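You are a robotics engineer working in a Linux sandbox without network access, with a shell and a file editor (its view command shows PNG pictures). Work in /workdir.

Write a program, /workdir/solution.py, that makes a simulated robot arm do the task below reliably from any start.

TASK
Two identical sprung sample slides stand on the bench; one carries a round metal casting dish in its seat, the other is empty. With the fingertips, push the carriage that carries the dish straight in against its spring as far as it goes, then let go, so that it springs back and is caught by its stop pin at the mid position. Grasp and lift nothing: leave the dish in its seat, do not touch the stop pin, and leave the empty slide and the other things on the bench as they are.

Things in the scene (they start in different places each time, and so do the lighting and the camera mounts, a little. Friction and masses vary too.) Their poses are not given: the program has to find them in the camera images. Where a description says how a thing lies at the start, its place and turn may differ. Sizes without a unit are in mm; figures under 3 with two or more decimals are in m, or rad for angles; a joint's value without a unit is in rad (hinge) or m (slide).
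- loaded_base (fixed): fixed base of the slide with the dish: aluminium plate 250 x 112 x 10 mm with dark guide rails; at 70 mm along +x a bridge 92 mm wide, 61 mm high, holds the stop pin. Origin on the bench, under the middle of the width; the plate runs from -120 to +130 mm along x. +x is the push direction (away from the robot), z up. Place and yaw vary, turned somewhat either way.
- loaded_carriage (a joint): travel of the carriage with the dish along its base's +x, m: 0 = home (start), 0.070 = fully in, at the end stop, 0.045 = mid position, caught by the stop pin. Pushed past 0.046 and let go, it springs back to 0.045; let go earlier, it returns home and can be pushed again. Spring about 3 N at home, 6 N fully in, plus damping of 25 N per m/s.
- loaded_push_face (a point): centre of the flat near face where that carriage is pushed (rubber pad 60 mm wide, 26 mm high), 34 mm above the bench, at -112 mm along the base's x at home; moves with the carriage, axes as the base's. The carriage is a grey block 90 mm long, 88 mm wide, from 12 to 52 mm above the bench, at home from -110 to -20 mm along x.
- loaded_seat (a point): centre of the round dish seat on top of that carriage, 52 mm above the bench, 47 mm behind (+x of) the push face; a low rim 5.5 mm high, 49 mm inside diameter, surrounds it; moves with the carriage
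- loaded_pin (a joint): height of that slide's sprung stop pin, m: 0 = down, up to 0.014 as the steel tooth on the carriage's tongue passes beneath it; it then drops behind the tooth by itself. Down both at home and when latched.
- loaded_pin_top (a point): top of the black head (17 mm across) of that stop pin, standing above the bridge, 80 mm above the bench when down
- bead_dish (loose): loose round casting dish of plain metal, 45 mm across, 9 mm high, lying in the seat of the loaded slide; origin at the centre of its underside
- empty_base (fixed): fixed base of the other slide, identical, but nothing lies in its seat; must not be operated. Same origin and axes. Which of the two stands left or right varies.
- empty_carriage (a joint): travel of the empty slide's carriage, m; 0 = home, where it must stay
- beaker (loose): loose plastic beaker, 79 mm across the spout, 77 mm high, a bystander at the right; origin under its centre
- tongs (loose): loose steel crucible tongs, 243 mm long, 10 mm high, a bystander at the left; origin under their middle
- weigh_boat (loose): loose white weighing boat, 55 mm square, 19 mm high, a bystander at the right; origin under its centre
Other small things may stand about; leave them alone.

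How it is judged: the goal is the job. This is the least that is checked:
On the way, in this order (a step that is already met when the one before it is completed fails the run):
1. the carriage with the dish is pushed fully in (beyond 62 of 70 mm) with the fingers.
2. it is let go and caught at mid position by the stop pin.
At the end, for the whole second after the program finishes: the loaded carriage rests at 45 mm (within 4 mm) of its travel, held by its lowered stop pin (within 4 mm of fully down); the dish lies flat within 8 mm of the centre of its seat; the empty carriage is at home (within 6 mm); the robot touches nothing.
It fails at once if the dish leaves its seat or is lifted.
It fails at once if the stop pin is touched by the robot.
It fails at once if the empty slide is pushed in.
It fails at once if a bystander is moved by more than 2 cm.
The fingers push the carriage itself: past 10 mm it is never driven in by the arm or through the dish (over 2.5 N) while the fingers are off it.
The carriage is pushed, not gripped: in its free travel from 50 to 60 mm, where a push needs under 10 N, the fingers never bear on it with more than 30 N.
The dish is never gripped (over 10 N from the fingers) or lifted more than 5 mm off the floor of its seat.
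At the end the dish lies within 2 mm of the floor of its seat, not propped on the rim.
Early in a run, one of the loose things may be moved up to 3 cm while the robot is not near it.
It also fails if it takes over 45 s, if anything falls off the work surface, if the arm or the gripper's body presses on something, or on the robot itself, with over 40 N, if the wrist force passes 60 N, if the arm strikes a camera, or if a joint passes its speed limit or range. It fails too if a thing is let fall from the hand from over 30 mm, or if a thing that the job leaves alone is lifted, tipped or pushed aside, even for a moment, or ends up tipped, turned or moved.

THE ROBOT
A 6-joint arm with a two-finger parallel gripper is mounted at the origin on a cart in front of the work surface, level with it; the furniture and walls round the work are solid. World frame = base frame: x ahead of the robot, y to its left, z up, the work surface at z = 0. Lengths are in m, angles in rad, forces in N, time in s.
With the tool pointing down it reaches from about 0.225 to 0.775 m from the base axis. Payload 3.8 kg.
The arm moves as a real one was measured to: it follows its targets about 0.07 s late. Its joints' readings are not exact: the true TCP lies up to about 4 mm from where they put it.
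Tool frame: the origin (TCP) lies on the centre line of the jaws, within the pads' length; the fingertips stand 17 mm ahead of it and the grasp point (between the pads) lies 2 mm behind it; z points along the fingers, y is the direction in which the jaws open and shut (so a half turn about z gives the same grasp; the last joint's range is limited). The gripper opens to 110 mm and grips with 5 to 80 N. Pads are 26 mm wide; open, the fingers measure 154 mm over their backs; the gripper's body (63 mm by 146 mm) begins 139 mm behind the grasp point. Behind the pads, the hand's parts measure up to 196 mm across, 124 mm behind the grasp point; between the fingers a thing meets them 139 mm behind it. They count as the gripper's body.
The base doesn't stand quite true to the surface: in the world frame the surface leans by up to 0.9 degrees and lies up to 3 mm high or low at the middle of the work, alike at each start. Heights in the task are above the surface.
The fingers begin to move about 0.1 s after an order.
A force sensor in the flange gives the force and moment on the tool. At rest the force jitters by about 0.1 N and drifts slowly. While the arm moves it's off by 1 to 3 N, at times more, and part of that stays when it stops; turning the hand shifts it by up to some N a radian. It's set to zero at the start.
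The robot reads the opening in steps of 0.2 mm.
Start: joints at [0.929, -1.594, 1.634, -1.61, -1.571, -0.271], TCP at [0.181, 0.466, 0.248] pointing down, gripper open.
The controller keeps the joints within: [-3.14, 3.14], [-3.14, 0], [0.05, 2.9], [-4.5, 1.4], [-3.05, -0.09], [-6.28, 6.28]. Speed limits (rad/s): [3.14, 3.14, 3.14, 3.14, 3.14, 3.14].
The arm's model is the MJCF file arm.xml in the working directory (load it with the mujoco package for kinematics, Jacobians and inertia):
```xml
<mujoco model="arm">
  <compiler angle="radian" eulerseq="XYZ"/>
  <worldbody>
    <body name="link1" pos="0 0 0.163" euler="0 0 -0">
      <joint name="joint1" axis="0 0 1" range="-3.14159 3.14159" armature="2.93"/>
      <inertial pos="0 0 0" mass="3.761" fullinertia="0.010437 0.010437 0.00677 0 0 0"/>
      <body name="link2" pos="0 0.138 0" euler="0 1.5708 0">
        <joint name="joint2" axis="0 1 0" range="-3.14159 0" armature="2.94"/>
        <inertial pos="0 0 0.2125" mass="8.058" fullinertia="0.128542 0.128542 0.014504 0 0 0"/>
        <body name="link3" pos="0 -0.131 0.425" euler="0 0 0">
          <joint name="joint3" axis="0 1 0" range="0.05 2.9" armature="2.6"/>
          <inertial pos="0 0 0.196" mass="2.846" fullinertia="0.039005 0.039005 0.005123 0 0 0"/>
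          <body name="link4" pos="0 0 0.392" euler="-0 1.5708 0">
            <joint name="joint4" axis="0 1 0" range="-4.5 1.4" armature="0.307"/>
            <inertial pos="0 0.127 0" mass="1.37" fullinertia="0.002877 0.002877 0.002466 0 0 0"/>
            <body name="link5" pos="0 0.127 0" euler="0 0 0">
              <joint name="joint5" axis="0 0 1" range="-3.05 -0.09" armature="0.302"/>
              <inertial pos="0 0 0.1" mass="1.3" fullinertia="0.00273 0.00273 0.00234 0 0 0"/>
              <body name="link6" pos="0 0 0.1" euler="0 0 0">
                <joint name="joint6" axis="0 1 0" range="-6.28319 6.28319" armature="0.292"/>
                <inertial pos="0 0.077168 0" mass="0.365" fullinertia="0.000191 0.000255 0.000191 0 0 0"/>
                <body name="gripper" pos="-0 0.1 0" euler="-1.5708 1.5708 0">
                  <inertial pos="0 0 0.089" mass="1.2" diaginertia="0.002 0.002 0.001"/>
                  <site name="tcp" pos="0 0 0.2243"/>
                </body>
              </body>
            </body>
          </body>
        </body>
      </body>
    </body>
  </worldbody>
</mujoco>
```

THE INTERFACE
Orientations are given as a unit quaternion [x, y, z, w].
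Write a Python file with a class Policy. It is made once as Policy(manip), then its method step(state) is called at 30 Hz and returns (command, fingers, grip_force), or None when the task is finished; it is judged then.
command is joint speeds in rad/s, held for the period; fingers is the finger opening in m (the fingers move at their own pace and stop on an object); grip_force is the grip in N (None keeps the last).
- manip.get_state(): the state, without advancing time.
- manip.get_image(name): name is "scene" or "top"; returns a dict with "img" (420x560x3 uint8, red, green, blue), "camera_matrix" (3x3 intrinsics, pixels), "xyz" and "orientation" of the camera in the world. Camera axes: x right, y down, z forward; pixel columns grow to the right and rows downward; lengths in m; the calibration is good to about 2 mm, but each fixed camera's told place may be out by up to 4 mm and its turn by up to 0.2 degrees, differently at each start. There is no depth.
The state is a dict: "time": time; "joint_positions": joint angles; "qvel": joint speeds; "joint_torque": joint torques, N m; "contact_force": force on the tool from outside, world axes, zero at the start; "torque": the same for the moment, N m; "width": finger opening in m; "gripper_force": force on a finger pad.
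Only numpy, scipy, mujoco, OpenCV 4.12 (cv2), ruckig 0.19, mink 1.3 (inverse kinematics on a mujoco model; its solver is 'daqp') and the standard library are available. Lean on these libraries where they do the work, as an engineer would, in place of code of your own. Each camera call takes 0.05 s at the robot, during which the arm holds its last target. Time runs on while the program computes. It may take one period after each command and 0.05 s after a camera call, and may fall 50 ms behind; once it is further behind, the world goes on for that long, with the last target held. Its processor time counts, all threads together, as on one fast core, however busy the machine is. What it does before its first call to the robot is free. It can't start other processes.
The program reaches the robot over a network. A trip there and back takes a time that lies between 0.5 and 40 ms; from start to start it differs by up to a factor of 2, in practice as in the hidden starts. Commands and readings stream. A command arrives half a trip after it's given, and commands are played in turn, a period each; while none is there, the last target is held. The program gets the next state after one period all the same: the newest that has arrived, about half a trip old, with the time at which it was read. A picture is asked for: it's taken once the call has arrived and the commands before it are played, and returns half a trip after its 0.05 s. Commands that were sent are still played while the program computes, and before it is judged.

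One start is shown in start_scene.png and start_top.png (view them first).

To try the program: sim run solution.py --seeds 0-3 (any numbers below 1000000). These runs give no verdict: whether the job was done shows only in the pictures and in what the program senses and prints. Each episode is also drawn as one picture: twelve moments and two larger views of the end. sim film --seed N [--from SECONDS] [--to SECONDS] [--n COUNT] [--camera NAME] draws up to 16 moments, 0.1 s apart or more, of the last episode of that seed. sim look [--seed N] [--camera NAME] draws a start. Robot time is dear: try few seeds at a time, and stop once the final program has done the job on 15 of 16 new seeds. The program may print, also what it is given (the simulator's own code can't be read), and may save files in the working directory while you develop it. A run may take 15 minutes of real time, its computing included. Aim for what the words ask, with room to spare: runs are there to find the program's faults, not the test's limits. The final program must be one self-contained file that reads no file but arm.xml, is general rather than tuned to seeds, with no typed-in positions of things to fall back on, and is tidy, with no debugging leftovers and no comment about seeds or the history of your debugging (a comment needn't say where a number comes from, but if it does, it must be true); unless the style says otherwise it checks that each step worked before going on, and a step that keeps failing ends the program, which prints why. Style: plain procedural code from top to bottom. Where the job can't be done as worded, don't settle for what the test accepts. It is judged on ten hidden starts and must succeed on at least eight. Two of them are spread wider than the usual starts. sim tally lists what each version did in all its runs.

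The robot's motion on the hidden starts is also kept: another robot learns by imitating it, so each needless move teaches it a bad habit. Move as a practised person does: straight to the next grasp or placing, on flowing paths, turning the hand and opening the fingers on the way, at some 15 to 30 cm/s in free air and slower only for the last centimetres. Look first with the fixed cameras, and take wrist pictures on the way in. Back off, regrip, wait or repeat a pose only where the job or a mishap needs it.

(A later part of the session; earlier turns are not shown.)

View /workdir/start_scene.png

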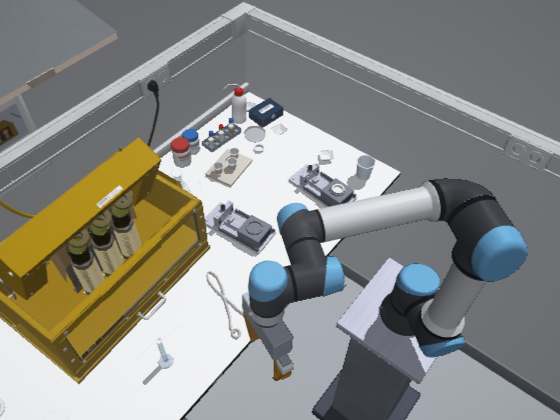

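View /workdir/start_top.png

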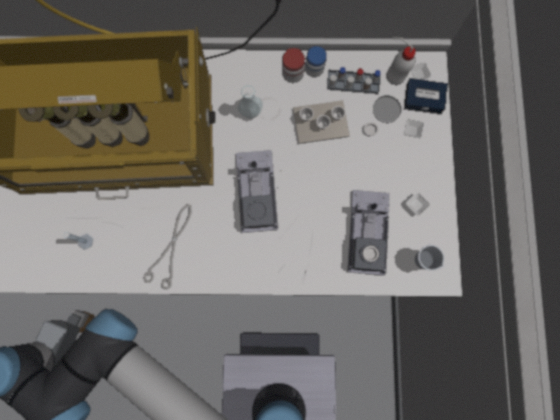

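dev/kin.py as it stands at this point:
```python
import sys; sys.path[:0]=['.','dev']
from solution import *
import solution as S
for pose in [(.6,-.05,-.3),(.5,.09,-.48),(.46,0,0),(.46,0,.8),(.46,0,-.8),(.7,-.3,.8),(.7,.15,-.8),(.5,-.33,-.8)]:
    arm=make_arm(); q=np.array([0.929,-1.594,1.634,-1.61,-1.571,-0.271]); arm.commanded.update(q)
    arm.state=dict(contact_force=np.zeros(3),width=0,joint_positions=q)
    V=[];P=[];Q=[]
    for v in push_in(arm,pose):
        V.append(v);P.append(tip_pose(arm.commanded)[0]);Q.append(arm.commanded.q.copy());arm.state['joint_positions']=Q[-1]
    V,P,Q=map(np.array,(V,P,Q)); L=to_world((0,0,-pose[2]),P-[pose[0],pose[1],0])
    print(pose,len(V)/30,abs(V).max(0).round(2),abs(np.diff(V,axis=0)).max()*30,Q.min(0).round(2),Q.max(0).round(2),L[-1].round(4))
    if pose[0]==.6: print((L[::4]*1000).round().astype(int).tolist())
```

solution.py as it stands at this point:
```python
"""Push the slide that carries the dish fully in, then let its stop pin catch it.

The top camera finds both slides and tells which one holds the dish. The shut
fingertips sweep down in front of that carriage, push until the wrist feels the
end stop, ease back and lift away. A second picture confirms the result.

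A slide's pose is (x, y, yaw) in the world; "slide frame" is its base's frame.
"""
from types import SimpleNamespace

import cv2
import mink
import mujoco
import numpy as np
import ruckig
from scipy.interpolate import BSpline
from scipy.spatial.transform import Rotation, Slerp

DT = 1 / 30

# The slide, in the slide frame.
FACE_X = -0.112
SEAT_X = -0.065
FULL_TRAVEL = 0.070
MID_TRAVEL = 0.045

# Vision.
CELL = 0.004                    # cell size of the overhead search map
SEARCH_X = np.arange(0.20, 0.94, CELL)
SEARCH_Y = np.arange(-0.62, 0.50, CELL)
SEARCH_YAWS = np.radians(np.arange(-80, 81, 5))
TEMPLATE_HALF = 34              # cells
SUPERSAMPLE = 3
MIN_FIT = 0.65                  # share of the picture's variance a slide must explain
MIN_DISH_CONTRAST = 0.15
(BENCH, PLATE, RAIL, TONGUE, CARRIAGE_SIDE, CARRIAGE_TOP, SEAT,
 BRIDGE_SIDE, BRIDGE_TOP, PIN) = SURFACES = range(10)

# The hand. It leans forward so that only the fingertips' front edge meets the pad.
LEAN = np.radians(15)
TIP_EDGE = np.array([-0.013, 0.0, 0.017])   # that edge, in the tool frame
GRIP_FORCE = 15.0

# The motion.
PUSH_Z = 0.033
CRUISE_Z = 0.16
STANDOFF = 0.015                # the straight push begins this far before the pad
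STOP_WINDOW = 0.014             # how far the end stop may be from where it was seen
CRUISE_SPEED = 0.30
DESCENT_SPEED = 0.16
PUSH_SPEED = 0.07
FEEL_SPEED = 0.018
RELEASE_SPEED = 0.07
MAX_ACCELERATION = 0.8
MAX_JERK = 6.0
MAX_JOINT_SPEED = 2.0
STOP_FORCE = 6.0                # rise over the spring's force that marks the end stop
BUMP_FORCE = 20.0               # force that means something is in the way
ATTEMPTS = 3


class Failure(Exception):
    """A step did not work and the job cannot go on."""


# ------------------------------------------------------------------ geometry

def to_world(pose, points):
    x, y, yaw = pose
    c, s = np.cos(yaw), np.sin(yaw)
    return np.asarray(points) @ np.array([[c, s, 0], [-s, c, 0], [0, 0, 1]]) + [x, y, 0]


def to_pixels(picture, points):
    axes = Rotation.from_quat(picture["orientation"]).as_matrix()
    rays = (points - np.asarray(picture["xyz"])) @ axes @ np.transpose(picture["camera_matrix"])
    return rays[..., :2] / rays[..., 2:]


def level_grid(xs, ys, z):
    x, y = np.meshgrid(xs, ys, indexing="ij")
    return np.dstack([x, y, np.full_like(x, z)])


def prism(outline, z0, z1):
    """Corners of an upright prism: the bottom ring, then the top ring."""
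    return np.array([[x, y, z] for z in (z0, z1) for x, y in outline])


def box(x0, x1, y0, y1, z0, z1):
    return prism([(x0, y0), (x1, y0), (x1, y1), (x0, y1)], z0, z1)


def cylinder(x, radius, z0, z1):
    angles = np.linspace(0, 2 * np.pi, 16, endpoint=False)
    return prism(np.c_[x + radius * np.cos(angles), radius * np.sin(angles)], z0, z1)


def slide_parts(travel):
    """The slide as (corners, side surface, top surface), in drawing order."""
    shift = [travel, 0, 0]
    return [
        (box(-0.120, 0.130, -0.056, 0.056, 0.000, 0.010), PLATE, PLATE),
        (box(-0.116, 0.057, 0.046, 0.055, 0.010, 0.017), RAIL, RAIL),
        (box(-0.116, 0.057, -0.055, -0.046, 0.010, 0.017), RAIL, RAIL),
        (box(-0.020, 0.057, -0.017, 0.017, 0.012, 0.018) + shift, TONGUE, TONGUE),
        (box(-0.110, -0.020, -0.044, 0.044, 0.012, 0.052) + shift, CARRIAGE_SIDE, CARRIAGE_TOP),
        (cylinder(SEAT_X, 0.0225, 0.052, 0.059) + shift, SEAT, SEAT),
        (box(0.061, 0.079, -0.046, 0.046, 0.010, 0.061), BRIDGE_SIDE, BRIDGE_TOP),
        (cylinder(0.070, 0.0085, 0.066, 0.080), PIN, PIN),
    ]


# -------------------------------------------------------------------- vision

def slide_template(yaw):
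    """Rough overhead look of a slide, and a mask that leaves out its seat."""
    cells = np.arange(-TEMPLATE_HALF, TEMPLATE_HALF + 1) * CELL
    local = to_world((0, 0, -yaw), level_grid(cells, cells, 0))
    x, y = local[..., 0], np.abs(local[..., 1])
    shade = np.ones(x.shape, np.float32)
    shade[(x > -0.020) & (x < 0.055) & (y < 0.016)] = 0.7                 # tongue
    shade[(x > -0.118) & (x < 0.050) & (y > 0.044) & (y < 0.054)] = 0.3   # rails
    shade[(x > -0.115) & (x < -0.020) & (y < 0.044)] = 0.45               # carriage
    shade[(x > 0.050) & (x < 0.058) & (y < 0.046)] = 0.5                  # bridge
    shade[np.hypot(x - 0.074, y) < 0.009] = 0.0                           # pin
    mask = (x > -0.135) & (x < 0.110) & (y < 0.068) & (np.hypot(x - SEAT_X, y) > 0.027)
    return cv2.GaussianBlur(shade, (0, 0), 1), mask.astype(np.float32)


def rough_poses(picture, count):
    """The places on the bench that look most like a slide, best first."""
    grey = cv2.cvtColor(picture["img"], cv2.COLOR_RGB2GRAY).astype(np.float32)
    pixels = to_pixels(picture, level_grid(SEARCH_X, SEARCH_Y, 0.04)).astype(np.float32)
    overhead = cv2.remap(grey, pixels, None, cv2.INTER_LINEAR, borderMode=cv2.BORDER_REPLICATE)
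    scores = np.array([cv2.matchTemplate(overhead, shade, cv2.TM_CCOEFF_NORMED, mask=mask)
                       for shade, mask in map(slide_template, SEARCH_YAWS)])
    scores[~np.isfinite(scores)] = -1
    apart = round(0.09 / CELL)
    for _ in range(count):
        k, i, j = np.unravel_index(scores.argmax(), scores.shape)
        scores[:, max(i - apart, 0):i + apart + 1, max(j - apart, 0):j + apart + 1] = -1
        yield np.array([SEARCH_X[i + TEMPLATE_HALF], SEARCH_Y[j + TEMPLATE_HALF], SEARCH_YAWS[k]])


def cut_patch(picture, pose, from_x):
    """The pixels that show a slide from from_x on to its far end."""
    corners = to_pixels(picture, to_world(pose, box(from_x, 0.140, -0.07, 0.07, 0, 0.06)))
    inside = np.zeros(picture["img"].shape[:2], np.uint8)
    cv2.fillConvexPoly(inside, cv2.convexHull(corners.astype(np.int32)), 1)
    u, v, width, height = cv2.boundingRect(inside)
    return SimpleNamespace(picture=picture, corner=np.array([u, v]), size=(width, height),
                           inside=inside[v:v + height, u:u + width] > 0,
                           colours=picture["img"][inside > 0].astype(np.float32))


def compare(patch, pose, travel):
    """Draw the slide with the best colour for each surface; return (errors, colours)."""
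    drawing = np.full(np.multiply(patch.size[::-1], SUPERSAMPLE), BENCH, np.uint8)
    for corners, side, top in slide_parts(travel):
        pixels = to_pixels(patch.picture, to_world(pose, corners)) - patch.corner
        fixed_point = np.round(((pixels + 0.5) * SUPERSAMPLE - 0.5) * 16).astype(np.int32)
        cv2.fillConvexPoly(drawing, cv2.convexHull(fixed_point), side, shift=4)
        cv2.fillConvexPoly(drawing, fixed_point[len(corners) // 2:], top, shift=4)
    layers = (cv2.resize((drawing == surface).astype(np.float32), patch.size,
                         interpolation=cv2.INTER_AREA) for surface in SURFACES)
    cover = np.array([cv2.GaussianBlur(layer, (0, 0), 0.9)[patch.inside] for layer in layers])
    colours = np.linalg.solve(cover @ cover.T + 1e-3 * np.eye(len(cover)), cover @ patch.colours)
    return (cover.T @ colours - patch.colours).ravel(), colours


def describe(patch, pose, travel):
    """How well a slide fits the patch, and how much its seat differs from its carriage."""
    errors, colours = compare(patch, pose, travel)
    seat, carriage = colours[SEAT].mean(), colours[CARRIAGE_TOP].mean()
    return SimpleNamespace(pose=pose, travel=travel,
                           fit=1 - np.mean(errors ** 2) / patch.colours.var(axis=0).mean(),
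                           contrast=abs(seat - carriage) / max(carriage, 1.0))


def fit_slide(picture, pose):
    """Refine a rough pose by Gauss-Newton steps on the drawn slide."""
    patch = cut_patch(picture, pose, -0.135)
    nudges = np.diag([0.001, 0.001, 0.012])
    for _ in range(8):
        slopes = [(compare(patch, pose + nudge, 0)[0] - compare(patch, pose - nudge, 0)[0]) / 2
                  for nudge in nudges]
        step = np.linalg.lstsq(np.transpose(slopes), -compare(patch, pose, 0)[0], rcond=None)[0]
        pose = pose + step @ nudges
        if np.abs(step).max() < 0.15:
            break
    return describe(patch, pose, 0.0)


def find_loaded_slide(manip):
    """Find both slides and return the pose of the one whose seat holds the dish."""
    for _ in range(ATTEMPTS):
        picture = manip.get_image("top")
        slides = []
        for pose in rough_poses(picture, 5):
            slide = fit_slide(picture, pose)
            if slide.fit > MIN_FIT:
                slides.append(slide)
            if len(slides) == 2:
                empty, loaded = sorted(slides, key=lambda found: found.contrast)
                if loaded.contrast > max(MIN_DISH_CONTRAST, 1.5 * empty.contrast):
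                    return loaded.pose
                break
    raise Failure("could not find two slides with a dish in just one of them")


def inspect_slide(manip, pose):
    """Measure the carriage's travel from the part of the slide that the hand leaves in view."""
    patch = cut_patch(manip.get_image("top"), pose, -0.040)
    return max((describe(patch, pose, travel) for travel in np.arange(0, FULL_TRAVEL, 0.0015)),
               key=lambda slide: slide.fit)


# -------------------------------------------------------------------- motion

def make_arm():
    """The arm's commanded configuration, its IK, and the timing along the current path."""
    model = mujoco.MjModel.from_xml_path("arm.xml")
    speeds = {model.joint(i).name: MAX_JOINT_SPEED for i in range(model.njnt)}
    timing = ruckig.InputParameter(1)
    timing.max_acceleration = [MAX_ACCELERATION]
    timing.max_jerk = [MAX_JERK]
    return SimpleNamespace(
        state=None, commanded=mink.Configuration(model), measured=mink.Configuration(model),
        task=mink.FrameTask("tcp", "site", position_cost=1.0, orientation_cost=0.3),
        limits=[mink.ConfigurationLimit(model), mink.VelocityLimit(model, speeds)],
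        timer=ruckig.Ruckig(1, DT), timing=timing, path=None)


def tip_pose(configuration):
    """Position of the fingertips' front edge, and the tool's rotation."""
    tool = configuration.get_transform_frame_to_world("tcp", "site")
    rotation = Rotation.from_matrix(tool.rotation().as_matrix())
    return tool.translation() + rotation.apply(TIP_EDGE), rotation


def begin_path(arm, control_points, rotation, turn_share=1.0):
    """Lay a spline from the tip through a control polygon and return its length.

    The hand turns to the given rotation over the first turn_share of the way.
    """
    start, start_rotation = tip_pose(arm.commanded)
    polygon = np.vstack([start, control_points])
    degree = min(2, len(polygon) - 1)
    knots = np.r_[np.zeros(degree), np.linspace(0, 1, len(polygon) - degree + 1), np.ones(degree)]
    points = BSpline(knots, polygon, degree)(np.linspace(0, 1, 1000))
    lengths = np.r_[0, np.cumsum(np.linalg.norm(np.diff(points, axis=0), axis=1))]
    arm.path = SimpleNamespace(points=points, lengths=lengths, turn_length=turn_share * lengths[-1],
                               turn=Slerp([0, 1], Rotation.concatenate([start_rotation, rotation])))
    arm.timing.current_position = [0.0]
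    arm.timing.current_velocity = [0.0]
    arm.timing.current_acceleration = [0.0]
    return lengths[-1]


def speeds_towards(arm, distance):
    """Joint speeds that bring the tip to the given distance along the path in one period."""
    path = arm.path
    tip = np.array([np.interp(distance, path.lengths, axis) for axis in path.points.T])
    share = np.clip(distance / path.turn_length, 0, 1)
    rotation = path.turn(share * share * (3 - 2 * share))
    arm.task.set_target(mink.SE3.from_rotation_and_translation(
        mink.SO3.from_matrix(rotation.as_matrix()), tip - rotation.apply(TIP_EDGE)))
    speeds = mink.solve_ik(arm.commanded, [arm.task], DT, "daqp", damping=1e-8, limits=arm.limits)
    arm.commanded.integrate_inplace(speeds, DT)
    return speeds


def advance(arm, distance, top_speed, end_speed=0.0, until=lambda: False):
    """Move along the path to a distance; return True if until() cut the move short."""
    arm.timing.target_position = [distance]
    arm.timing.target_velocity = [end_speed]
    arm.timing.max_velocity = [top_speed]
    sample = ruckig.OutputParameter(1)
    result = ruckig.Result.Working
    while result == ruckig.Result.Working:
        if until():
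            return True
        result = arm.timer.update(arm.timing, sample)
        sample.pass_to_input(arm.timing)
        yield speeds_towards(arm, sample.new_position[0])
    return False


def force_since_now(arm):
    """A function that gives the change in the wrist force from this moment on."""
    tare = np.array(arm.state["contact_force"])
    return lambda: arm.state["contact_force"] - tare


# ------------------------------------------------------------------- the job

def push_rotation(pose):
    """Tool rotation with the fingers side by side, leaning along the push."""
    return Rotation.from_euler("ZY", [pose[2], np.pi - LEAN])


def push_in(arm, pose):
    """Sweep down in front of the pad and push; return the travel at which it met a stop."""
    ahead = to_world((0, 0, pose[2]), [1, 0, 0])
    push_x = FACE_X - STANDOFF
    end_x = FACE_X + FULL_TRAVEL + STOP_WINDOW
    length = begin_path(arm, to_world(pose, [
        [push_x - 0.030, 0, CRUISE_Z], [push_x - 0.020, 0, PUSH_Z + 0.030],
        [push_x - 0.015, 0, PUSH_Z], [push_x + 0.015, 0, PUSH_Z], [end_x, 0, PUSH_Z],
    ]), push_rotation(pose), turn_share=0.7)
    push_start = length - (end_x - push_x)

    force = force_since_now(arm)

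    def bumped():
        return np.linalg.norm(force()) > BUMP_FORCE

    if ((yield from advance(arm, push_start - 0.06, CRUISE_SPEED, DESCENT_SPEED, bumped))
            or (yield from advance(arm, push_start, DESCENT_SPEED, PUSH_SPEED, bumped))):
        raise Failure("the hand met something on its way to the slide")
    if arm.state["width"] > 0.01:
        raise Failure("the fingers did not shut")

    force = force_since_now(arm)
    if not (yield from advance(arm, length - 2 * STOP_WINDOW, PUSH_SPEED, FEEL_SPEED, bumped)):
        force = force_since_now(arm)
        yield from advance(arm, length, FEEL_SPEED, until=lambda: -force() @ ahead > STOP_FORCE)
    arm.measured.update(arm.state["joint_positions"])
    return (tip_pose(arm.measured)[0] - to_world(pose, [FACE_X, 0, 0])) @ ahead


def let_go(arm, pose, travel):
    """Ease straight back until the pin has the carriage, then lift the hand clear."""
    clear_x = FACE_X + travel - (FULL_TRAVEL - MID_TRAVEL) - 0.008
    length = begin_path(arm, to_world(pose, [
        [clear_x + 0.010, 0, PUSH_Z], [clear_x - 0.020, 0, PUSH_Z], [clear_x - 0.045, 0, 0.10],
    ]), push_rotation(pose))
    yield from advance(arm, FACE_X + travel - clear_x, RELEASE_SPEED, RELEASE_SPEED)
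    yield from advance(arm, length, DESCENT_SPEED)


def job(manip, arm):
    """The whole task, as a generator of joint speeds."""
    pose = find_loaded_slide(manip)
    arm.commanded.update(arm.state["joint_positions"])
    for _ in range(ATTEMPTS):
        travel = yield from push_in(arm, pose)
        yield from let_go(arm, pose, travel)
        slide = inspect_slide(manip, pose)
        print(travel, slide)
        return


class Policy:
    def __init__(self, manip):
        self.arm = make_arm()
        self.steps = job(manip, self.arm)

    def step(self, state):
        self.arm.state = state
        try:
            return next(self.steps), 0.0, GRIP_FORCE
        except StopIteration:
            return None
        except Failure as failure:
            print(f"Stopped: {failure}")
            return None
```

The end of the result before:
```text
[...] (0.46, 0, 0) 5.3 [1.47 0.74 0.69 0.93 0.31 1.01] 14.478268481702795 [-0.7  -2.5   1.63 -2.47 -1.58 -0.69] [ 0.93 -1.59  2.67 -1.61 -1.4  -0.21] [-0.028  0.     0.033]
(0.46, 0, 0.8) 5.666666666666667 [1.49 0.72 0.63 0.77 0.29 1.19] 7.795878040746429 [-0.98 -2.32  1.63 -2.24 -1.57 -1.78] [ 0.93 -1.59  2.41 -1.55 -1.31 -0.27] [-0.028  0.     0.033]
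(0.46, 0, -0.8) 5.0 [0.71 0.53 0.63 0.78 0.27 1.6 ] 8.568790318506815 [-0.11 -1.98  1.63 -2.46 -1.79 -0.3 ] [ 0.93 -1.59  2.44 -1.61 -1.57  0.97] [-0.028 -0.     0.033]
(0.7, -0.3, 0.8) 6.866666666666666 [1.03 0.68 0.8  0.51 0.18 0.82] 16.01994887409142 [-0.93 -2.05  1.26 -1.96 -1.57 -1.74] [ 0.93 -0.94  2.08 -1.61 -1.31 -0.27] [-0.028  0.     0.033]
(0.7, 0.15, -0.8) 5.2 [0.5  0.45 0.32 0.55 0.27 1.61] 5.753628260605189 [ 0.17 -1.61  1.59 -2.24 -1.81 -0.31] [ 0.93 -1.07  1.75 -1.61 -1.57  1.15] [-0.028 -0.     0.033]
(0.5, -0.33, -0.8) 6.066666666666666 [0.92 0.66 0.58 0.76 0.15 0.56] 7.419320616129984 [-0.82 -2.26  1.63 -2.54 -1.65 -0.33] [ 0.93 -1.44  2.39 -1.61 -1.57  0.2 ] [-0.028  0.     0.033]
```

```bash
cd /workdir; python3 - <<'E'
s=open('solution.py').read()
s=s.replace('''    length = begin_path(arm, to_world(pose, [
        [push_x - 0.030, 0, CRUISE_Z], [push_x - 0.020, 0, PUSH_Z + 0.030],
        [push_x - 0.015, 0, PUSH_Z], [push_x + 0.015, 0, PUSH_Z], [end_x, 0, PUSH_Z],
    ]), push_rotation(pose), turn_share=0.7)
''','''    corners = to_world(pose, [[push_x - 0.025, 0, CRUISE_Z], [push_x - 0.015, 0, PUSH_Z],
                              [push_x + 0.025, 0, PUSH_Z], [end_x, 0, PUSH_Z]])
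    midway = (tip_pose(arm.commanded)[0] + corners[0]) / 2
    midway[:2] *= max(1.0, BASE_BERTH / np.linalg.norm(midway[:2]))
    length = begin_path(arm, [midway, *corners], push_rotation(pose), turn_share=0.8)
''').replace("CRUISE_Z = 0.16\n","CRUISE_Z = 0.17\nBASE_BERTH = 0.38               # the sweep bows out to about this far from the robot's axis\n")
open('solution.py','w').write(s)
E
python3 dev/kin.py; cat solution.py dev/tail.py > dev/t.py; sim run dev/t.py --seeds 0-1
cat > dev/an.py <<'E'
import sys,glob,pickle; sys.path[:0]=['.']
from solution import *
def load(f):
    d=pickle.load(open(f,'rb')); arm=make_arm()
    class M: get_image=lambda s,n:d['pics'][0]
    pose=find_loaded_slide(M()); rows=[]
    loc=lambda p:to_world((0,0,-pose[2]),p-[pose[0],pose[1],0])-[FACE_X,0,0]
    for st,q in d['log']:
        arm.measured.update(st['joint_positions']); arm.commanded.update(q)
        rows.append([st['time'],*loc(tip_pose(arm.commanded)[0])*1e3,*loc(tip_pose(arm.measured)[0])*1e3,*to_world((0,0,-pose[2]),st['contact_force']),st['width']*1e3])
    return d,pose,np.array(rows)
if __name__=='__main__':
    np.set_printoptions(precision=2,suppress=True,linewidth=200,threshold=10**6)
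    d,pose,r=load(sorted(glob.glob('dev/run_*'))[int(sys.argv[1])]); print(pose); print(r[1:60:6]); print(r[60:])
E
python3 dev/an.py -2
```

```text
(0.6, -0.05, -0.3) 5.5 [0.76 0.46 0.5  0.84 0.05 0.34] 2.818390948770601 [-0.31 -2.03  1.63 -2.54 -1.59 -0.37] [ 0.93 -1.43  2.36 -1.61 -1.57 -0.01] [-0.028  0.     0.033]
[[-552, 382, 231], [-549, 379, 230], [-536, 367, 228], [-513, 345, 225], [-485, 318, 221], [-456, 290, 216], [-427, 263, 212], [-398, 235, 207], [-369, 208, 203], [-341, 180, 199], [-312, 153, 194], [-283, 125, 190], [-254, 98, 186], [-226, 71, 180], [-198, 44, 170], [-171, 20, 153], [-152, 3, 125], [-147, 0, 98], [-144, 0, 77], [-140, 0, 56], [-133, 0, 39], [-125, 0, 33], [-115, 0, 33], [-106, 0, 33], [-97, 0, 33], [-87, 0, 33], [-78, 0, 33], [-69, 0, 33], [-60, 0, 33], [-56, 0, 33], [-53, 0, 33], [-51, 0, 33], [-48, 0, 33], [-46, 0, 33], [-44, 0, 33], [-41, 0, 33], [-39, 0, 33], [-36, 0, 33], [-34, 0, 33], [-32, 0, 33], [-29, 0, 33], [-28, 0, 33]]
(0.5, 0.09, -0.48) 4.9 [0.59 0.48 0.57 0.89 0.16 1.  ] 2.909273668570616 [ 0.04 -1.98  1.63 -2.5  -1.74 -0.31] [ 0.93 -1.59  2.42 -1.61 -1.57  0.68] [-0.028 -0.     0.033]
(0.46, 0, 0) 5.3 [1.4  0.61 0.61 0.82 0.27 0.65] 6.297901368452911 [-0.68 -2.45  1.63 -2.47 -1.58 -0.69] [ 0.93 -1.59  2.66 -1.61 -1.41 -0.27] [-0.028  0.     0.033]
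(0.46, 0, 0.8) 5.7 [1.24 0.52 0.53 0.74 0.24 0.97] 2.8650415434913463 [-0.96 -2.19  1.63 -2.24 -1.57 -1.77] [ 0.93 -1.59  2.41 -1.6  -1.31 -0.27] [-0.028  0.     0.033]
(0.46, 0, -0.8) 5.033333333333333 [0.62 0.52 0.58 0.82 0.2  1.2 ] 3.1853830387742676 [-0.11 -2.02  1.63 -2.46 -1.78 -0.31] [ 0.93 -1.59  2.44 -1.61 -1.57  0.92] [-0.028 -0.     0.033]
(0.7, -0.3, 0.8) 6.866666666666666 [0.99 0.67 0.69 0.4  0.15 0.82] 5.507683937817965 [-0.93 -2.03  1.26 -1.96 -1.57 -1.73] [ 0.93 -0.94  2.04 -1.61 -1.31 -0.27] [-0.028  0.     0.033]
(0.7, 0.15, -0.8) 5.233333333333333 [0.53 0.47 0.3  0.5  0.22 1.34] 3.0807890029783254 [ 0.17 -1.61  1.58 -2.24 -1.81 -0.32] [ 0.93 -1.07  1.73 -1.61 -1.57  1.12] [-0.028 -0.     0.033]
(0.5, -0.33, -0.8) 6.1 [0.82 0.54 0.49 0.77 0.08 0.36] 2.9011251493240025 [-0.82 -2.13  1.63 -2.54 -1.62 -0.38] [ 0.93 -1.44  2.37 -1.61 -1.57  0.04] [-0.028  0.     0.033]
seed 0: ran (7.72 s, 0.24 s of it while the program computed)
  peaks (forces smoothed over 0.04 s; joint_speed as a share of its limit): {'wrist_N': 19.11, 'joint_speed': 0.26}
  printed:
    0.06741518265809794 namespace(pose=array([ 0.59980573, -0.05282259, -0.31062158]), travel=np.float64(0.045), fit=np.float64(0.9504925112715679), contrast=np.float64(0.8739550207029219))
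seed 1: ran (9.1 s, 0.22 s of it while the program computed)
  peaks (forces smoothed over 0.04 s; joint_speed as a share of its limit): {'wrist_N': 16.7, 'joint_speed': 0.34}
  printed:
    0.07605968437274409 namespace(pose=array([ 0.54722721, -0.27673545,  0.29991523]), travel=np.float64(0.045), fit=np.float64(0.9453643524363071), contrast=np.float64(0.8609776319996377))
seed 0 drawn, picture: /workdir/pics/film_14_0.png
seed 1 drawn, picture: /workdir/pics/film_14_1.png
2 run
[ 0.6  -0.05 -0.31]
[[   0.33 -444.19  378.82  231.05 -444.39  379.03  231.09   -0.09    0.12    0.04  110.51]
 [   0.53 -432.39  367.73  229.26 -440.43  375.29  230.45   -1.44    1.09   -0.65   71.72]
 [   0.72 -398.19  335.63  224.05 -416.48  352.91  226.81   -1.31    0.46   -0.12    4.24]
 [   0.93 -354.69  294.93  217.48 -374.91  314.04  220.6     0.54    0.15   -0.94    0.49]
 [   1.12 -311.15  254.17  210.92 -331.36  273.28  214.06    1.32    0.8     0.23    0.49]
 [   1.32 -267.61  213.39  204.36 -287.8   232.52  207.5     2.12   -0.33    0.26    0.49]
 [   1.52 -224.08  172.6   197.8  -244.29  191.77  200.96    3.56   -0.47    1.02    0.49]
 [   1.73 -180.56  131.79  191.24 -200.78  150.97  194.38    5.49   -0.76    0.43    0.49]
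 [   1.93 -137.05   90.99  184.64 -157.28  110.14  187.78    7.45   -2.08    0.97    0.49]
 [   2.12  -93.97   50.89  173.32 -113.78   69.54  179.81    6.44   -4.02    1.61    0.49]]
[[  2.29 -60.2   20.2  153.43 -78.43  37.   166.25   7.83  -4.5    2.71   0.49]
 [  2.33 -54.19  14.9  147.48 -71.68  30.87 162.19   7.78  -4.77   2.79   0.49]
 [  2.36 -48.75  10.19 140.74 -65.09  24.98 157.57   7.3   -5.36   2.37   0.49]
 [  2.39 -44.13   6.32 133.37 -58.79  19.37 152.26   8.14  -6.49   2.42   0.49]
 [  2.42 -40.51   3.43 125.68 -52.92  14.22 146.18   8.63  -6.24   2.46   0.49]
 [  2.46 -37.95   1.53 118.11 -47.72   9.71 139.35   8.96  -6.61   2.24   0.49]
 [  2.49 -36.3    0.48 111.03 -43.39   6.03 131.98   8.72  -7.4    1.51   0.49]
 [  2.52 -35.36   0.05 104.6  -40.11   3.28 124.34   8.7   -7.45   1.97   0.49]
 [  2.56 -34.85   0.    98.71 -37.8    1.45 116.88   9.24  -6.84   1.64   0.49]
 [  2.59 -34.37   0.    93.21 -36.34   0.42 109.85   8.3   -6.79   0.93   0.49]
 [  2.62 -33.84   0.    87.88 -35.46  -0.01 103.41   8.54  -6.62   0.95   0.49]
 [  2.66 -33.23   0.    82.58 -34.84  -0.12  97.52   7.85  -5.96   1.44   0.49]
 [  2.69 -32.52   0.    77.3  -34.29  -0.12  92.     7.48  -6.25   1.52   0.49]
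 [  2.73 -31.7    0.    72.03 -33.71  -0.07  86.67   7.94  -5.63   1.03   0.49]
 [  2.76 -30.74   0.    66.78 -33.02  -0.03  81.44   8.27  -4.97   1.38   0.49]
 [  2.79 -29.63   0.    61.56 -32.28   0.02  76.2    7.92  -5.56   1.73   0.49]
 [  2.83 -28.3    0.    56.39 -31.4    0.02  70.99   7.54  -5.86   2.43   0.49]
 [  2.86 -26.74   0.    51.37 -30.39   0.03  65.76   7.46  -6.09   2.18   0.49]
 [  2.89 -24.94   0.    46.72 -29.24   0.02  60.55   7.87  -6.42   2.21   0.49]
 [  2.92 -22.97   0.    42.71 -27.87   0.04  55.47   8.43  -5.75   1.35   0.49]
 [  2.96 -20.95   0.    39.53 -26.32   0.02  50.56   7.48  -5.9    1.75   0.49]
 [  2.99 -18.97   0.    37.17 -24.58   0.05  46.09   7.63  -6.44   0.87   0.49]
 [  3.02 -17.01   0.    35.43 -22.67  -0.    42.3    8.26  -6.48   1.35   0.49]
 [  3.06 -14.99   0.    34.17 -20.8    0.02  39.18   8.56  -5.6    0.96   0.49]
 [  3.09 -12.81   0.    33.35 -18.84   0.01  36.85   7.55  -5.23   1.08   0.49]
 [  3.12 -10.51   0.    33.   -16.83  -0.    35.12   7.78  -6.08   0.64   0.49]
 [  3.16  -8.18   0.    32.99 -14.73   0.01  33.93   7.5   -6.2    0.64   0.49]
 [  3.19  -5.84   0.    32.99 -12.52  -0.01  33.22   7.75  -6.35   1.36   0.49]
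 [  3.23  -3.51   0.    32.99 -10.22  -0.01  32.9    7.81  -6.45   2.04   0.49]
 [  3.26  -1.18   0.    32.99  -7.85  -0.    32.86   7.86  -5.55   1.84   0.49]
 [  3.29   1.16   0.    32.99  -5.43  -0.    32.9    7.55  -5.92   1.62   0.49]
 [  3.33   3.49   0.    32.99  -3.17   0.01  32.88   2.35  -6.31   2.61   0.49]
 [  3.36   5.82   0.    32.99  -1.1    0.03  32.69   2.14  -6.7    3.2    0.49]
 [  3.39   8.16   0.    32.99   1.15   0.04  32.64   2.12  -6.16   3.79   0.49]
 [  3.42  10.49   0.    32.99   3.48   0.07  32.65   2.15  -6.2    3.46   0.49]
 [  3.46  12.82   0.    32.99   5.81   0.06  32.66   1.83  -5.44   4.     0.49]
 [  3.49  15.16   0.    32.99   8.12   0.06  32.64   1.63  -5.38   3.35   0.49]
 [  3.52  17.49   0.    32.99  10.45   0.07  32.63   2.29  -5.38   2.99   0.49]
 [  3.56  19.82   0.    32.99  12.71   0.07  32.58  -0.33  -6.24   3.71   0.49]
 [  3.59  22.16   0.    32.99  14.99   0.09  32.57   0.73  -5.23   3.84   0.49]
 [  3.62  24.49   0.    32.99  17.28   0.12  32.54  -1.06  -6.19   3.95   0.49]
 [  3.66  26.82   0.    32.99  19.59   0.12  32.53  -0.31  -5.96   3.74   0.49]
 [  3.69  29.16   0.    32.99  21.96   0.14  32.55  -0.58  -5.75   4.46   0.49]
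 [  3.73  31.49   0.    32.99  24.18   0.15  32.47  -0.47  -5.75   3.87   0.49]
 [  3.76  33.82   0.    32.99  26.54   0.16  32.49   0.83  -5.34   4.2    0.49]
 [  3.79  36.16   0.    32.99  28.99   0.13  32.56   2.36  -5.8    3.5    0.49]
 [  3.83  38.49   0.    32.99  31.33   0.15  32.56   1.5   -5.4    3.34   0.49]
 [  3.86  40.82   0.    32.99  33.64   0.18  32.56   0.9   -5.56   3.68   0.49]
 [  3.89  43.16   0.    32.99  35.94   0.18  32.51   1.26  -5.06   3.2    0.49]
 [  3.92  45.49   0.    32.99  38.28   0.19  32.53   1.32  -4.9    2.65   0.49]
 [  3.96  47.82   0.    32.99  40.71   0.18  32.57   2.23  -5.01   2.62   0.49]
 [  3.99  50.12   0.    32.99  42.98   0.2   32.53   0.43  -4.4    3.45   0.49]
 [  4.03  52.19   0.    33.    45.23   0.21  32.48   0.57  -4.24   3.14   0.49]
 [  4.06  53.82   0.    33.    47.52   0.23  32.47   0.95  -4.58   3.47   0.49]
 [  4.09  54.91   0.    33.    49.72   0.22  32.47   1.39  -4.59   2.89   0.49]
 [  4.12  55.65   0.    33.    51.63   0.24  32.46   2.31  -5.32   2.75   0.49]
 [  4.16  56.25   0.    33.    53.15   0.23  32.47   2.37  -5.02   2.62   0.49]
 [  4.19  56.85   0.    33.    54.29   0.24  32.53   2.1   -4.72   2.5    0.49]
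 [  4.22  57.45   0.    33.    55.08   0.24  32.52   2.49  -4.69   2.82   0.49]
 [  4.26  58.05   0.    33.    55.74   0.23  32.51   2.66  -4.87   2.89   0.49]
 [  4.29  58.65   0.    33.    56.33   0.26  32.5    1.9   -4.62   2.63   0.49]
 [  4.33  59.25   0.    33.    56.96   0.24  32.53   1.53  -4.74   2.26   0.49]
 [  4.36  59.85   0.    33.    57.52   0.24  32.51   1.65  -4.81   2.03   0.49]
 [  4.39  60.45   0.    33.    58.13   0.24  32.51   1.42  -4.82   2.29   0.49]
 [  4.42  61.05   0.    33.    58.73   0.27  32.53   1.46  -4.62   2.36   0.49]
 [  4.46  61.65   0.    33.    59.31   0.27  32.5    1.93  -4.6    2.58   0.49]
 [  4.49  62.25   0.    33.    59.91   0.25  32.51   1.71  -4.51   2.66   0.49]
 [  4.53  62.85   0.    33.    60.51   0.26  32.51   1.66  -4.54   3.01   0.49]
 [  4.56  63.45   0.    33.    61.09   0.24  32.5    1.79  -4.28   2.65   0.49]
 [  4.59  64.05   0.    33.    61.69   0.26  32.5    1.73  -4.58   2.61   0.49]
 [  4.62  64.65   0.    33.    62.32   0.26  32.52   1.42  -4.9    2.77   0.49]
 [  4.66  65.25   0.    33.    62.91   0.26  32.51   1.4   -4.84   2.74   0.49]
 [  4.69  65.85   0.    33.    63.49   0.29  32.49   1.27  -4.74   2.83   0.49]
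 [  4.72  66.45   0.    33.    64.1    0.28  32.51   1.47  -4.42   2.78   0.49]
 [  4.76  67.05   0.    33.    64.68   0.26  32.5    1.6   -4.71   2.39   0.49]
 [  4.79  67.65   0.    33.    65.29   0.28  32.5    1.2   -4.74   2.49   0.49]
 [  4.83  68.25   0.    33.    65.86   0.29  32.47   1.33  -4.52   2.41   0.49]
 [  4.86  68.85   0.    33.    66.45   0.29  32.48   1.46  -4.8    2.41   0.49]
 [  4.89  69.45   0.    33.    67.06   0.28  32.48  -0.91  -4.42   3.32   0.49]
 [  4.92  69.42   0.    33.    67.42   0.31  32.31  -5.21  -4.24   5.74   0.49]
 [  4.96  69.16   0.    33.    67.73   0.34  32.17  -9.46  -4.36   8.67   0.49]
 [  4.99  68.45   0.    33.    67.85   0.37  32.09 -11.    -4.73  10.45   0.49]
 [  5.03  67.11   0.    33.    67.79   0.37  32.08  -9.94  -4.65   9.72   0.49]
 [  5.06  65.23   0.    33.    67.49   0.37  32.14  -4.96  -4.67   6.99   0.49]
 [  5.09  63.01   0.    32.99  66.84   0.33  32.29   1.51  -4.55   3.13   0.49]
 [  5.12  60.68   0.    32.99  65.84   0.29  32.52   4.19  -5.1    1.56   0.49]
 [  5.16  58.35   0.    32.99  64.14   0.23  32.59   4.05  -5.44   1.02   0.49]
 [  5.19  56.01   0.    32.99  61.99   0.23  32.58   4.72  -5.75   1.79   0.49]
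 [  5.22  53.68   0.    32.99  59.74   0.21  32.58   5.38  -4.92   1.84   0.49]
 [  5.26  51.35   0.    32.99  57.43   0.19  32.6    5.22  -5.38   1.86   0.49]
 [  5.29  49.01   0.    32.99  55.1    0.19  32.61   5.28  -4.96   1.46   0.49]
 [  5.33  46.68   0.    32.99  52.77   0.19  32.62   4.89  -4.76   0.53   0.49]
 [  5.36  44.35   0.    32.99  50.43   0.18  32.63   5.03  -4.92   2.02   0.49]
 [  5.39  42.01   0.    32.99  48.11   0.16  32.63   5.14  -4.82   1.38   0.49]
 [  5.42  39.68   0.    32.99  45.83   0.14  32.69   5.24  -5.57   1.44   0.49]
 [  5.46  37.35   0.    32.99  43.46   0.14  32.65   5.13  -5.64   1.62   0.49]
 [  5.49  35.01   0.    32.99  41.18   0.11  32.69   5.74  -5.67   1.79   0.49]
 [  5.53  32.64   0.    32.99  39.     0.09  32.81   8.49  -6.53   2.16   0.49]
 [  5.56  30.05   0.    32.99  36.86   0.02  32.98   8.38  -5.82   2.18   0.49]
 [  5.59  27.06   0.    33.38  34.53   0.04  33.01   7.64  -5.99   1.9    0.49]
 [  5.62  23.78   0.    35.08  32.07   0.01  33.05   8.44  -5.73   1.23   0.49]
 [  5.66  20.45   0.    37.98  29.25  -0.    33.19   9.21  -5.86   0.84   0.49]
 [  5.69  17.23   0.    41.74  26.11  -0.02  33.99   8.68  -6.18   0.43   0.49]
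 [  5.72  14.2    0.    46.02  22.78  -0.03  35.81   9.19  -6.2    0.8    0.49]
 [  5.76  11.39   0.    50.56  19.48  -0.01  38.69   7.91  -6.     0.14   0.49]
 [  5.79   8.78   0.    55.22  16.42  -0.01  42.46   8.45  -6.34   0.99   0.49]
 [  5.83   6.32   0.    59.95  13.49  -0.02  46.72   8.15  -6.29   1.08   0.49]
 [  5.86   3.98   0.    64.75  10.82  -0.    51.34   8.24  -6.08   1.39   0.49]
 [  5.89   1.74   0.    69.59   8.26   0.04  56.03   8.24  -6.72   1.73   0.49]
 [  5.92  -0.42   0.    74.47   5.87  -0.01  60.84   8.42  -5.74   1.97   0.49]
 [  5.96  -2.5    0.    79.36   3.56   0.01  65.69   8.28  -5.93   1.84   0.49]
 [  5.99  -4.45   0.    84.09   1.35   0.01  70.57   8.27  -4.96   1.55   0.49]
 [  6.03  -6.2    0.    88.47  -0.78   0.05  75.46   7.54  -5.52   2.     0.49]
 [  6.06  -7.68   0.    92.27  -2.78   0.02  80.3    8.19  -5.57   1.6    0.49]
 [  6.09  -8.83   0.    95.31  -4.61   0.    84.92   8.01  -5.5    1.46   0.49]
 [  6.12  -9.66   0.    97.51  -6.23   0.03  89.17   7.61  -5.92   2.26   0.49]
 [  6.16 -10.18   0.    98.91  -7.57   0.04  92.84   7.16  -5.75   2.66   0.49]
 [  6.19 -10.46   0.    99.65  -8.58   0.03  95.78   7.87  -6.53   2.7    0.49]
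 [  6.22 -10.57   0.    99.95  -9.34   0.04  97.87   7.64  -6.81   2.35   0.49]
 [  6.26 -10.58   0.   100.    -9.85   0.08  99.2    7.55  -6.21   2.12   0.49]
 [  6.29 -10.58  -0.   100.   -10.15   0.04  99.91   7.77  -6.08   1.99   0.49]
 [  6.33 -10.58  -0.   100.   -10.32   0.04 100.19   7.88  -5.87   1.87   0.49]]
```

View /workdir/pics/film_14_0.png

```bash
cd /workdir; sim film --seed 1 --from 3.4 --to 6.6 --n 9; sim film --seed 1 --camera xyz; python3 dev/an.py -1 | cut -c1-90 | sed -n '1,11p;40,130p'
```

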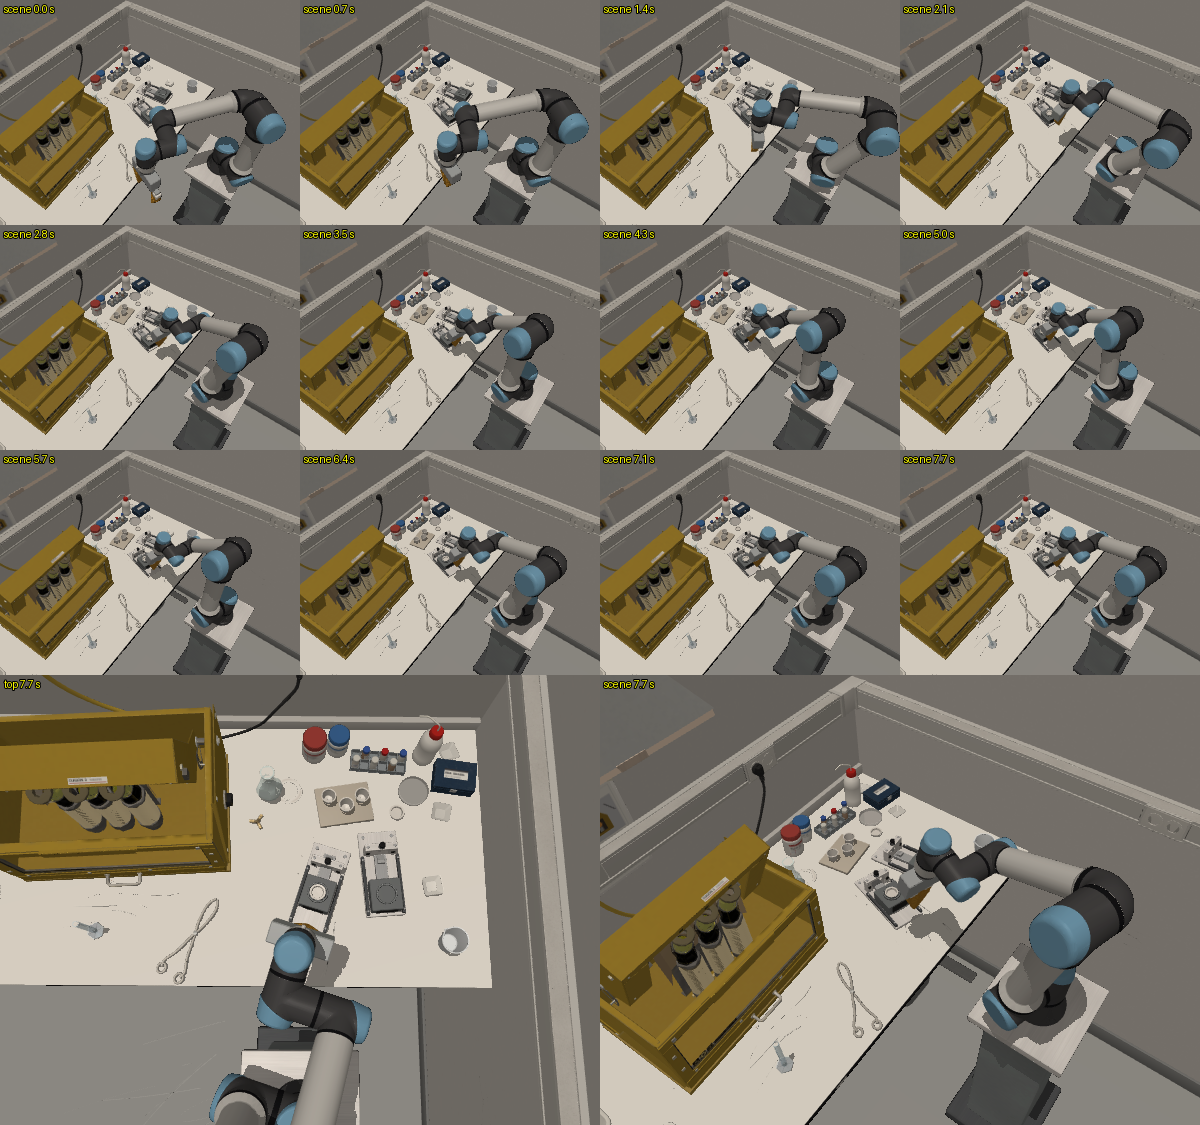

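```text
picture: /workdir/pics/part_0_1.png
[ 0.55 -0.28  0.3 ]
[[  0.3  -10.15 827.64 231.07 -10.2  827.93 231.1   -0.14   0.    -0.02 110.51]
 [  0.5   -7.86 811.57 229.88  -9.46 822.51 230.62   0.05   2.16   0.56  71.72]
 [  0.7   -1.54 764.93 226.42  -4.85 789.92 228.22  -0.01   1.51  -0.99   4.24]
 [  0.9    5.81 705.63 222.08   2.57 733.36 224.15   0.22   0.86   0.18   0.49]
 [  1.1   12.22 646.14 217.72   9.46 673.88 219.83  -0.93   0.53  -0.37   0.49]
 [  1.3   17.52 586.53 213.36  15.29 614.33 215.46  -1.01   0.44   1.25   0.49]
 [  1.5   21.52 526.81 208.99  19.94 554.68 211.11  -1.14   0.15  -0.49   0.49]
 [  1.7   23.98 466.99 204.6   23.16 494.92 206.72  -2.44  -0.19  -0.55   0.49]
 [  1.9   24.58 407.14 200.21  24.66 435.11 202.32  -1.56   0.02   0.43   0.49]
 [  2.1   22.88 347.31 195.8   24.09 375.23 197.86  -2.6    0.38  -0.42   0.49]]
 [  3.2  -31.77  28.7  145.17 -27.    53.3  157.39  -4.     0.46  -0.65   0.49]
 [  3.23 -33.16  20.7  139.51 -28.75  44.24 153.54  -4.52   0.52  -1.01   0.49]
 [  3.27 -34.28  13.64 133.14 -30.41  35.44 149.11  -5.4    0.6   -0.01   0.49]
 [  3.3  -35.06   7.9  126.18 -31.94  27.03 144.03  -5.6    0.15  -0.03   0.49]
 [  3.33 -35.45   3.8  118.96 -33.28  19.28 138.25  -6.2   -0.32  -0.57   0.49]
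 [  3.37 -35.49   1.34 111.95 -34.34  12.59 131.76  -6.04  -0.88  -0.15   0.49]
 [  3.4  -35.26   0.23 105.44 -35.09   7.34 124.74  -5.53  -2.07  -0.14   0.49]
 [  3.43 -34.85   0.05  99.48 -35.46   3.61 117.62  -5.01  -1.9   -0.32   0.49]
 [  3.47 -34.39   0.04  93.94 -35.53   1.37 110.71  -5.14  -1.13  -1.1    0.49]
 [  3.5  -33.87   0.04  88.6  -35.27   0.43 104.2   -5.09   0.01  -2.11   0.49]
 [  3.53 -33.27   0.04  83.3  -34.88   0.13  98.23  -6.09   0.75  -1.66   0.49]
 [  3.57 -32.57   0.04  78.02 -34.35   0.07  92.68  -5.68   0.48  -1.55   0.49]
 [  3.6  -31.77   0.04  72.74 -33.81   0.02  87.35  -5.     0.26  -1.58   0.49]
 [  3.63 -30.83   0.04  67.49 -33.13   0.01  82.11  -4.97   0.44  -1.33   0.49]
 [  3.67 -29.74   0.04  62.27 -32.41   0.01  76.86  -5.44   1.    -0.76   0.49]
 [  3.7  -28.45   0.04  57.1  -31.56   0.02  71.62  -5.36   0.49  -1.52   0.49]
 [  3.73 -26.92   0.04  52.04 -30.58  -0.03  66.44  -4.9    0.81  -0.96   0.49]
 [  3.77 -25.16   0.04  47.33 -29.45  -0.01  61.24  -5.17   1.49  -1.27   0.49]
 [  3.8  -23.21   0.03  43.22 -28.08   0.01  56.13  -4.77   0.72  -0.93   0.49]
 [  3.83 -21.2    0.02  39.92 -26.54   0.04  51.19  -5.54   0.72  -1.47   0.49]
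 [  3.87 -19.23   0.01  37.46 -24.76   0.07  46.7   -5.58   0.87  -1.87   0.49]
 [  3.9  -17.27   0.01  35.64 -22.86   0.18  42.73  -5.66   0.9   -1.65   0.49]
 [  3.93 -15.27   0.01  34.32 -20.92   0.22  39.55  -5.28   1.    -2.32   0.49]
 [  3.97 -13.12   0.01  33.44 -18.93   0.24  37.15  -5.35   0.87  -2.45   0.49]
 [  4.   -10.82   0.01  33.03 -16.94   0.24  35.35  -5.46   1.07  -1.95   0.49]
 [  4.03  -8.49   0.01  33.   -14.88   0.22  34.08  -5.48   1.36  -1.74   0.49]
 [  4.07  -6.16   0.01  33.   -12.68   0.19  33.33  -4.82   1.32  -1.44   0.49]
 [  4.1   -3.82   0.01  33.   -10.42   0.19  32.96  -5.35   0.98  -1.75   0.49]
 [  4.13  -1.49   0.01  33.    -8.08   0.14  32.86  -5.14   0.46  -0.95   0.49]
 [  4.17   0.84   0.01  33.    -5.72   0.1   32.88  -5.47   0.9   -0.86   0.49]
 [  4.2    3.18   0.01  33.    -3.37   0.05  32.93  -5.56   0.19  -0.86   0.49]
 [  4.23   5.51   0.01  33.    -1.04   0.03  32.94  -5.16   0.23  -1.13   0.49]
 [  4.27   7.84   0.01  33.     1.33   0.01  33.    -5.14   0.61  -0.63   0.49]
 [  4.3   10.18   0.01  33.     3.62   0.01  32.99  -5.16   0.88  -0.79   0.49]
 [  4.33  12.51   0.01  33.     5.83   0.    32.95 -11.72   1.05  -0.06   0.49]
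 [  4.37  14.84   0.01  33.     7.86  -0.06  32.86 -10.54   0.91   0.55   0.49]
 [  4.4   17.18   0.01  33.    10.12  -0.04  32.81 -10.63   1.11   0.52   0.49]
 [  4.43  19.51   0.01  33.    12.4   -0.08  32.81 -10.68   0.77   0.03   0.49]
 [  4.47  21.84   0.01  33.    14.72  -0.08  32.84 -10.75   1.02  -0.23   0.49]
 [  4.5   24.18   0.01  33.    17.05  -0.08  32.83 -10.4    0.88   0.46   0.49]
 [  4.53  26.51   0.01  33.    19.36  -0.05  32.8  -10.68   1.12  -0.33   0.49]
 [  4.57  28.84   0.01  33.    21.6   -0.08  32.76 -13.25   1.14  -0.06   0.49]
 [  4.6   31.18   0.01  33.    23.87  -0.1   32.75 -11.29   0.73   0.49   0.49]
 [  4.63  33.51   0.01  33.    26.19  -0.09  32.72 -10.91   0.69  -0.09   0.49]
 [  4.67  35.84   0.01  33.    28.53  -0.09  32.72 -12.05   0.89  -0.54   0.49]
 [  4.7   38.18   0.01  33.    30.82  -0.09  32.72 -12.53   0.56  -0.66   0.49]
 [  4.73  40.51   0.01  33.    33.12  -0.12  32.69 -12.6    0.98   0.01   0.49]
 [  4.77  42.84   0.01  33.    35.42  -0.09  32.67 -12.47   1.15  -0.04   0.49]
 [  4.8   45.18   0.01  33.    37.82  -0.11  32.7  -10.47   0.9   -0.35   0.49]
 [  4.83  47.51   0.01  33.    40.19  -0.11  32.71 -11.68   0.66  -0.49   0.49]
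 [  4.87  49.82   0.01  33.    42.5   -0.12  32.71 -11.28   0.43  -0.71   0.49]
 [  4.9   51.93   0.01  33.    44.82  -0.11  32.68 -11.54   0.52  -1.43   0.49]
 [  4.93  53.63   0.    33.    47.17  -0.14  32.72 -10.93   0.54  -0.56   0.49]
 [  4.97  54.79   0.    33.    49.48  -0.13  32.79 -10.26  -0.34  -1.03   0.49]
 [  5.    55.56   0.    33.    51.46  -0.14  32.82 -11.6   -0.02  -0.39   0.49]
 [  5.03  56.17   0.    33.    52.96  -0.14  32.78 -10.58   0.29  -0.14   0.49]
 [  5.07  56.77   0.    33.    54.12  -0.13  32.76 -10.73   0.22  -0.55   0.49]
 [  5.1   57.37   0.    33.    54.94  -0.11  32.74 -10.31   0.72  -0.69   0.49]
 [  5.13  57.97   0.    33.    55.65  -0.12  32.78 -10.16   0.48  -0.21   0.49]
 [  5.17  58.57   0.    33.    56.27  -0.12  32.75 -10.69   0.67  -0.24   0.49]
 [  5.2   59.17   0.    33.    56.83  -0.13  32.75 -10.64   0.67  -0.36   0.49]
 [  5.23  59.77   0.    33.    57.43  -0.13  32.75 -10.44   1.13  -0.42   0.49]
 [  5.27  60.37   0.    33.    58.02  -0.15  32.76 -10.69   0.91  -0.73   0.49]
 [  5.3   60.97   0.    33.    58.6   -0.14  32.75 -10.98   0.41  -0.54   0.49]
 [  5.33  61.57   0.    33.    59.19  -0.14  32.73 -11.05   0.79  -0.71   0.49]
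 [  5.37  62.17   0.    33.    59.78  -0.14  32.72 -10.95   0.45  -0.4    0.49]
 [  5.4   62.77   0.    33.    60.38  -0.13  32.73 -11.07   0.03  -0.51   0.49]
 [  5.43  63.37   0.    33.    60.97  -0.14  32.73 -11.12  -0.05  -0.76   0.49]
 [  5.47  63.97   0.    33.    61.6   -0.15  32.75 -11.3    0.23  -0.59   0.49]
 [  5.5   64.57   0.    33.    62.17  -0.13  32.72 -11.25  -0.06  -0.81   0.49]
 [  5.53  65.17   0.    33.    62.77  -0.15  32.74 -10.76   0.27  -0.56   0.49]
 [  5.57  65.77   0.    33.    63.38  -0.14  32.74 -10.59   0.33  -0.53   0.49]
 [  5.6   66.37   0.    33.    63.96  -0.15  32.7  -11.57   0.68  -1.02   0.49]
 [  5.63  66.97   0.    33.    64.54  -0.16  32.71 -11.24   0.38  -0.82   0.49]
 [  5.67  67.57   0.    33.    65.15  -0.16  32.72 -11.61   0.13  -0.98   0.49]
 [  5.7   68.17   0.    33.    65.76  -0.16  32.73 -11.51   0.16  -1.04   0.49]
 [  5.73  68.77   0.    33.    66.34  -0.17  32.72 -11.37   0.49  -0.71   0.49]
 [  5.77  69.37   0.    33.    66.95  -0.16  32.72 -11.49   0.14  -0.9    0.49]
 [  5.8   69.97   0.    33.    67.55  -0.16  32.71 -11.27  -0.15  -1.02   0.49]
 [  5.83  70.57   0.    33.    68.12  -0.16  32.7  -11.31  -0.02  -1.01   0.49]
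 [  5.87  71.17   0.    33.    68.72  -0.15  32.69 -11.27  -0.04  -1.1    0.49]
 [  5.9   71.77   0.    33.    69.33  -0.13  32.7  -11.62   0.49  -1.14   0.49]
 [  5.93  72.37   0.    33.    69.92  -0.14  32.68 -11.49   0.38  -1.21   0.49]
 [  5.97  72.97   0.    33.    70.5   -0.16  32.68 -12.06   0.53  -1.18   0.49]
 [  6.    73.57   0.    33.    71.09  -0.16  32.66 -12.47   0.03  -0.99   0.49]
 [  6.03  74.17   0.    33.    71.71  -0.17  32.69 -11.77  -0.19  -0.79   0.49]
 [  6.07  74.77   0.    33.    72.29  -0.18  32.7  -11.2   -0.08  -1.07   0.49]
 [  6.1   75.37   0.    33.    72.89  -0.16  32.67 -11.48   0.3   -1.22   0.49]
 [  6.13  75.97   0.    33.    73.49  -0.15  32.65 -11.32   0.29  -1.5    0.49]
 [  6.17  76.57   0.    33.    74.09  -0.17  32.68 -11.9   -0.14  -1.44   0.49]
 [  6.2   77.17   0.    33.    74.67  -0.2   32.68 -11.98   0.58  -1.25   0.49]
refused: cameras: scene, top
```

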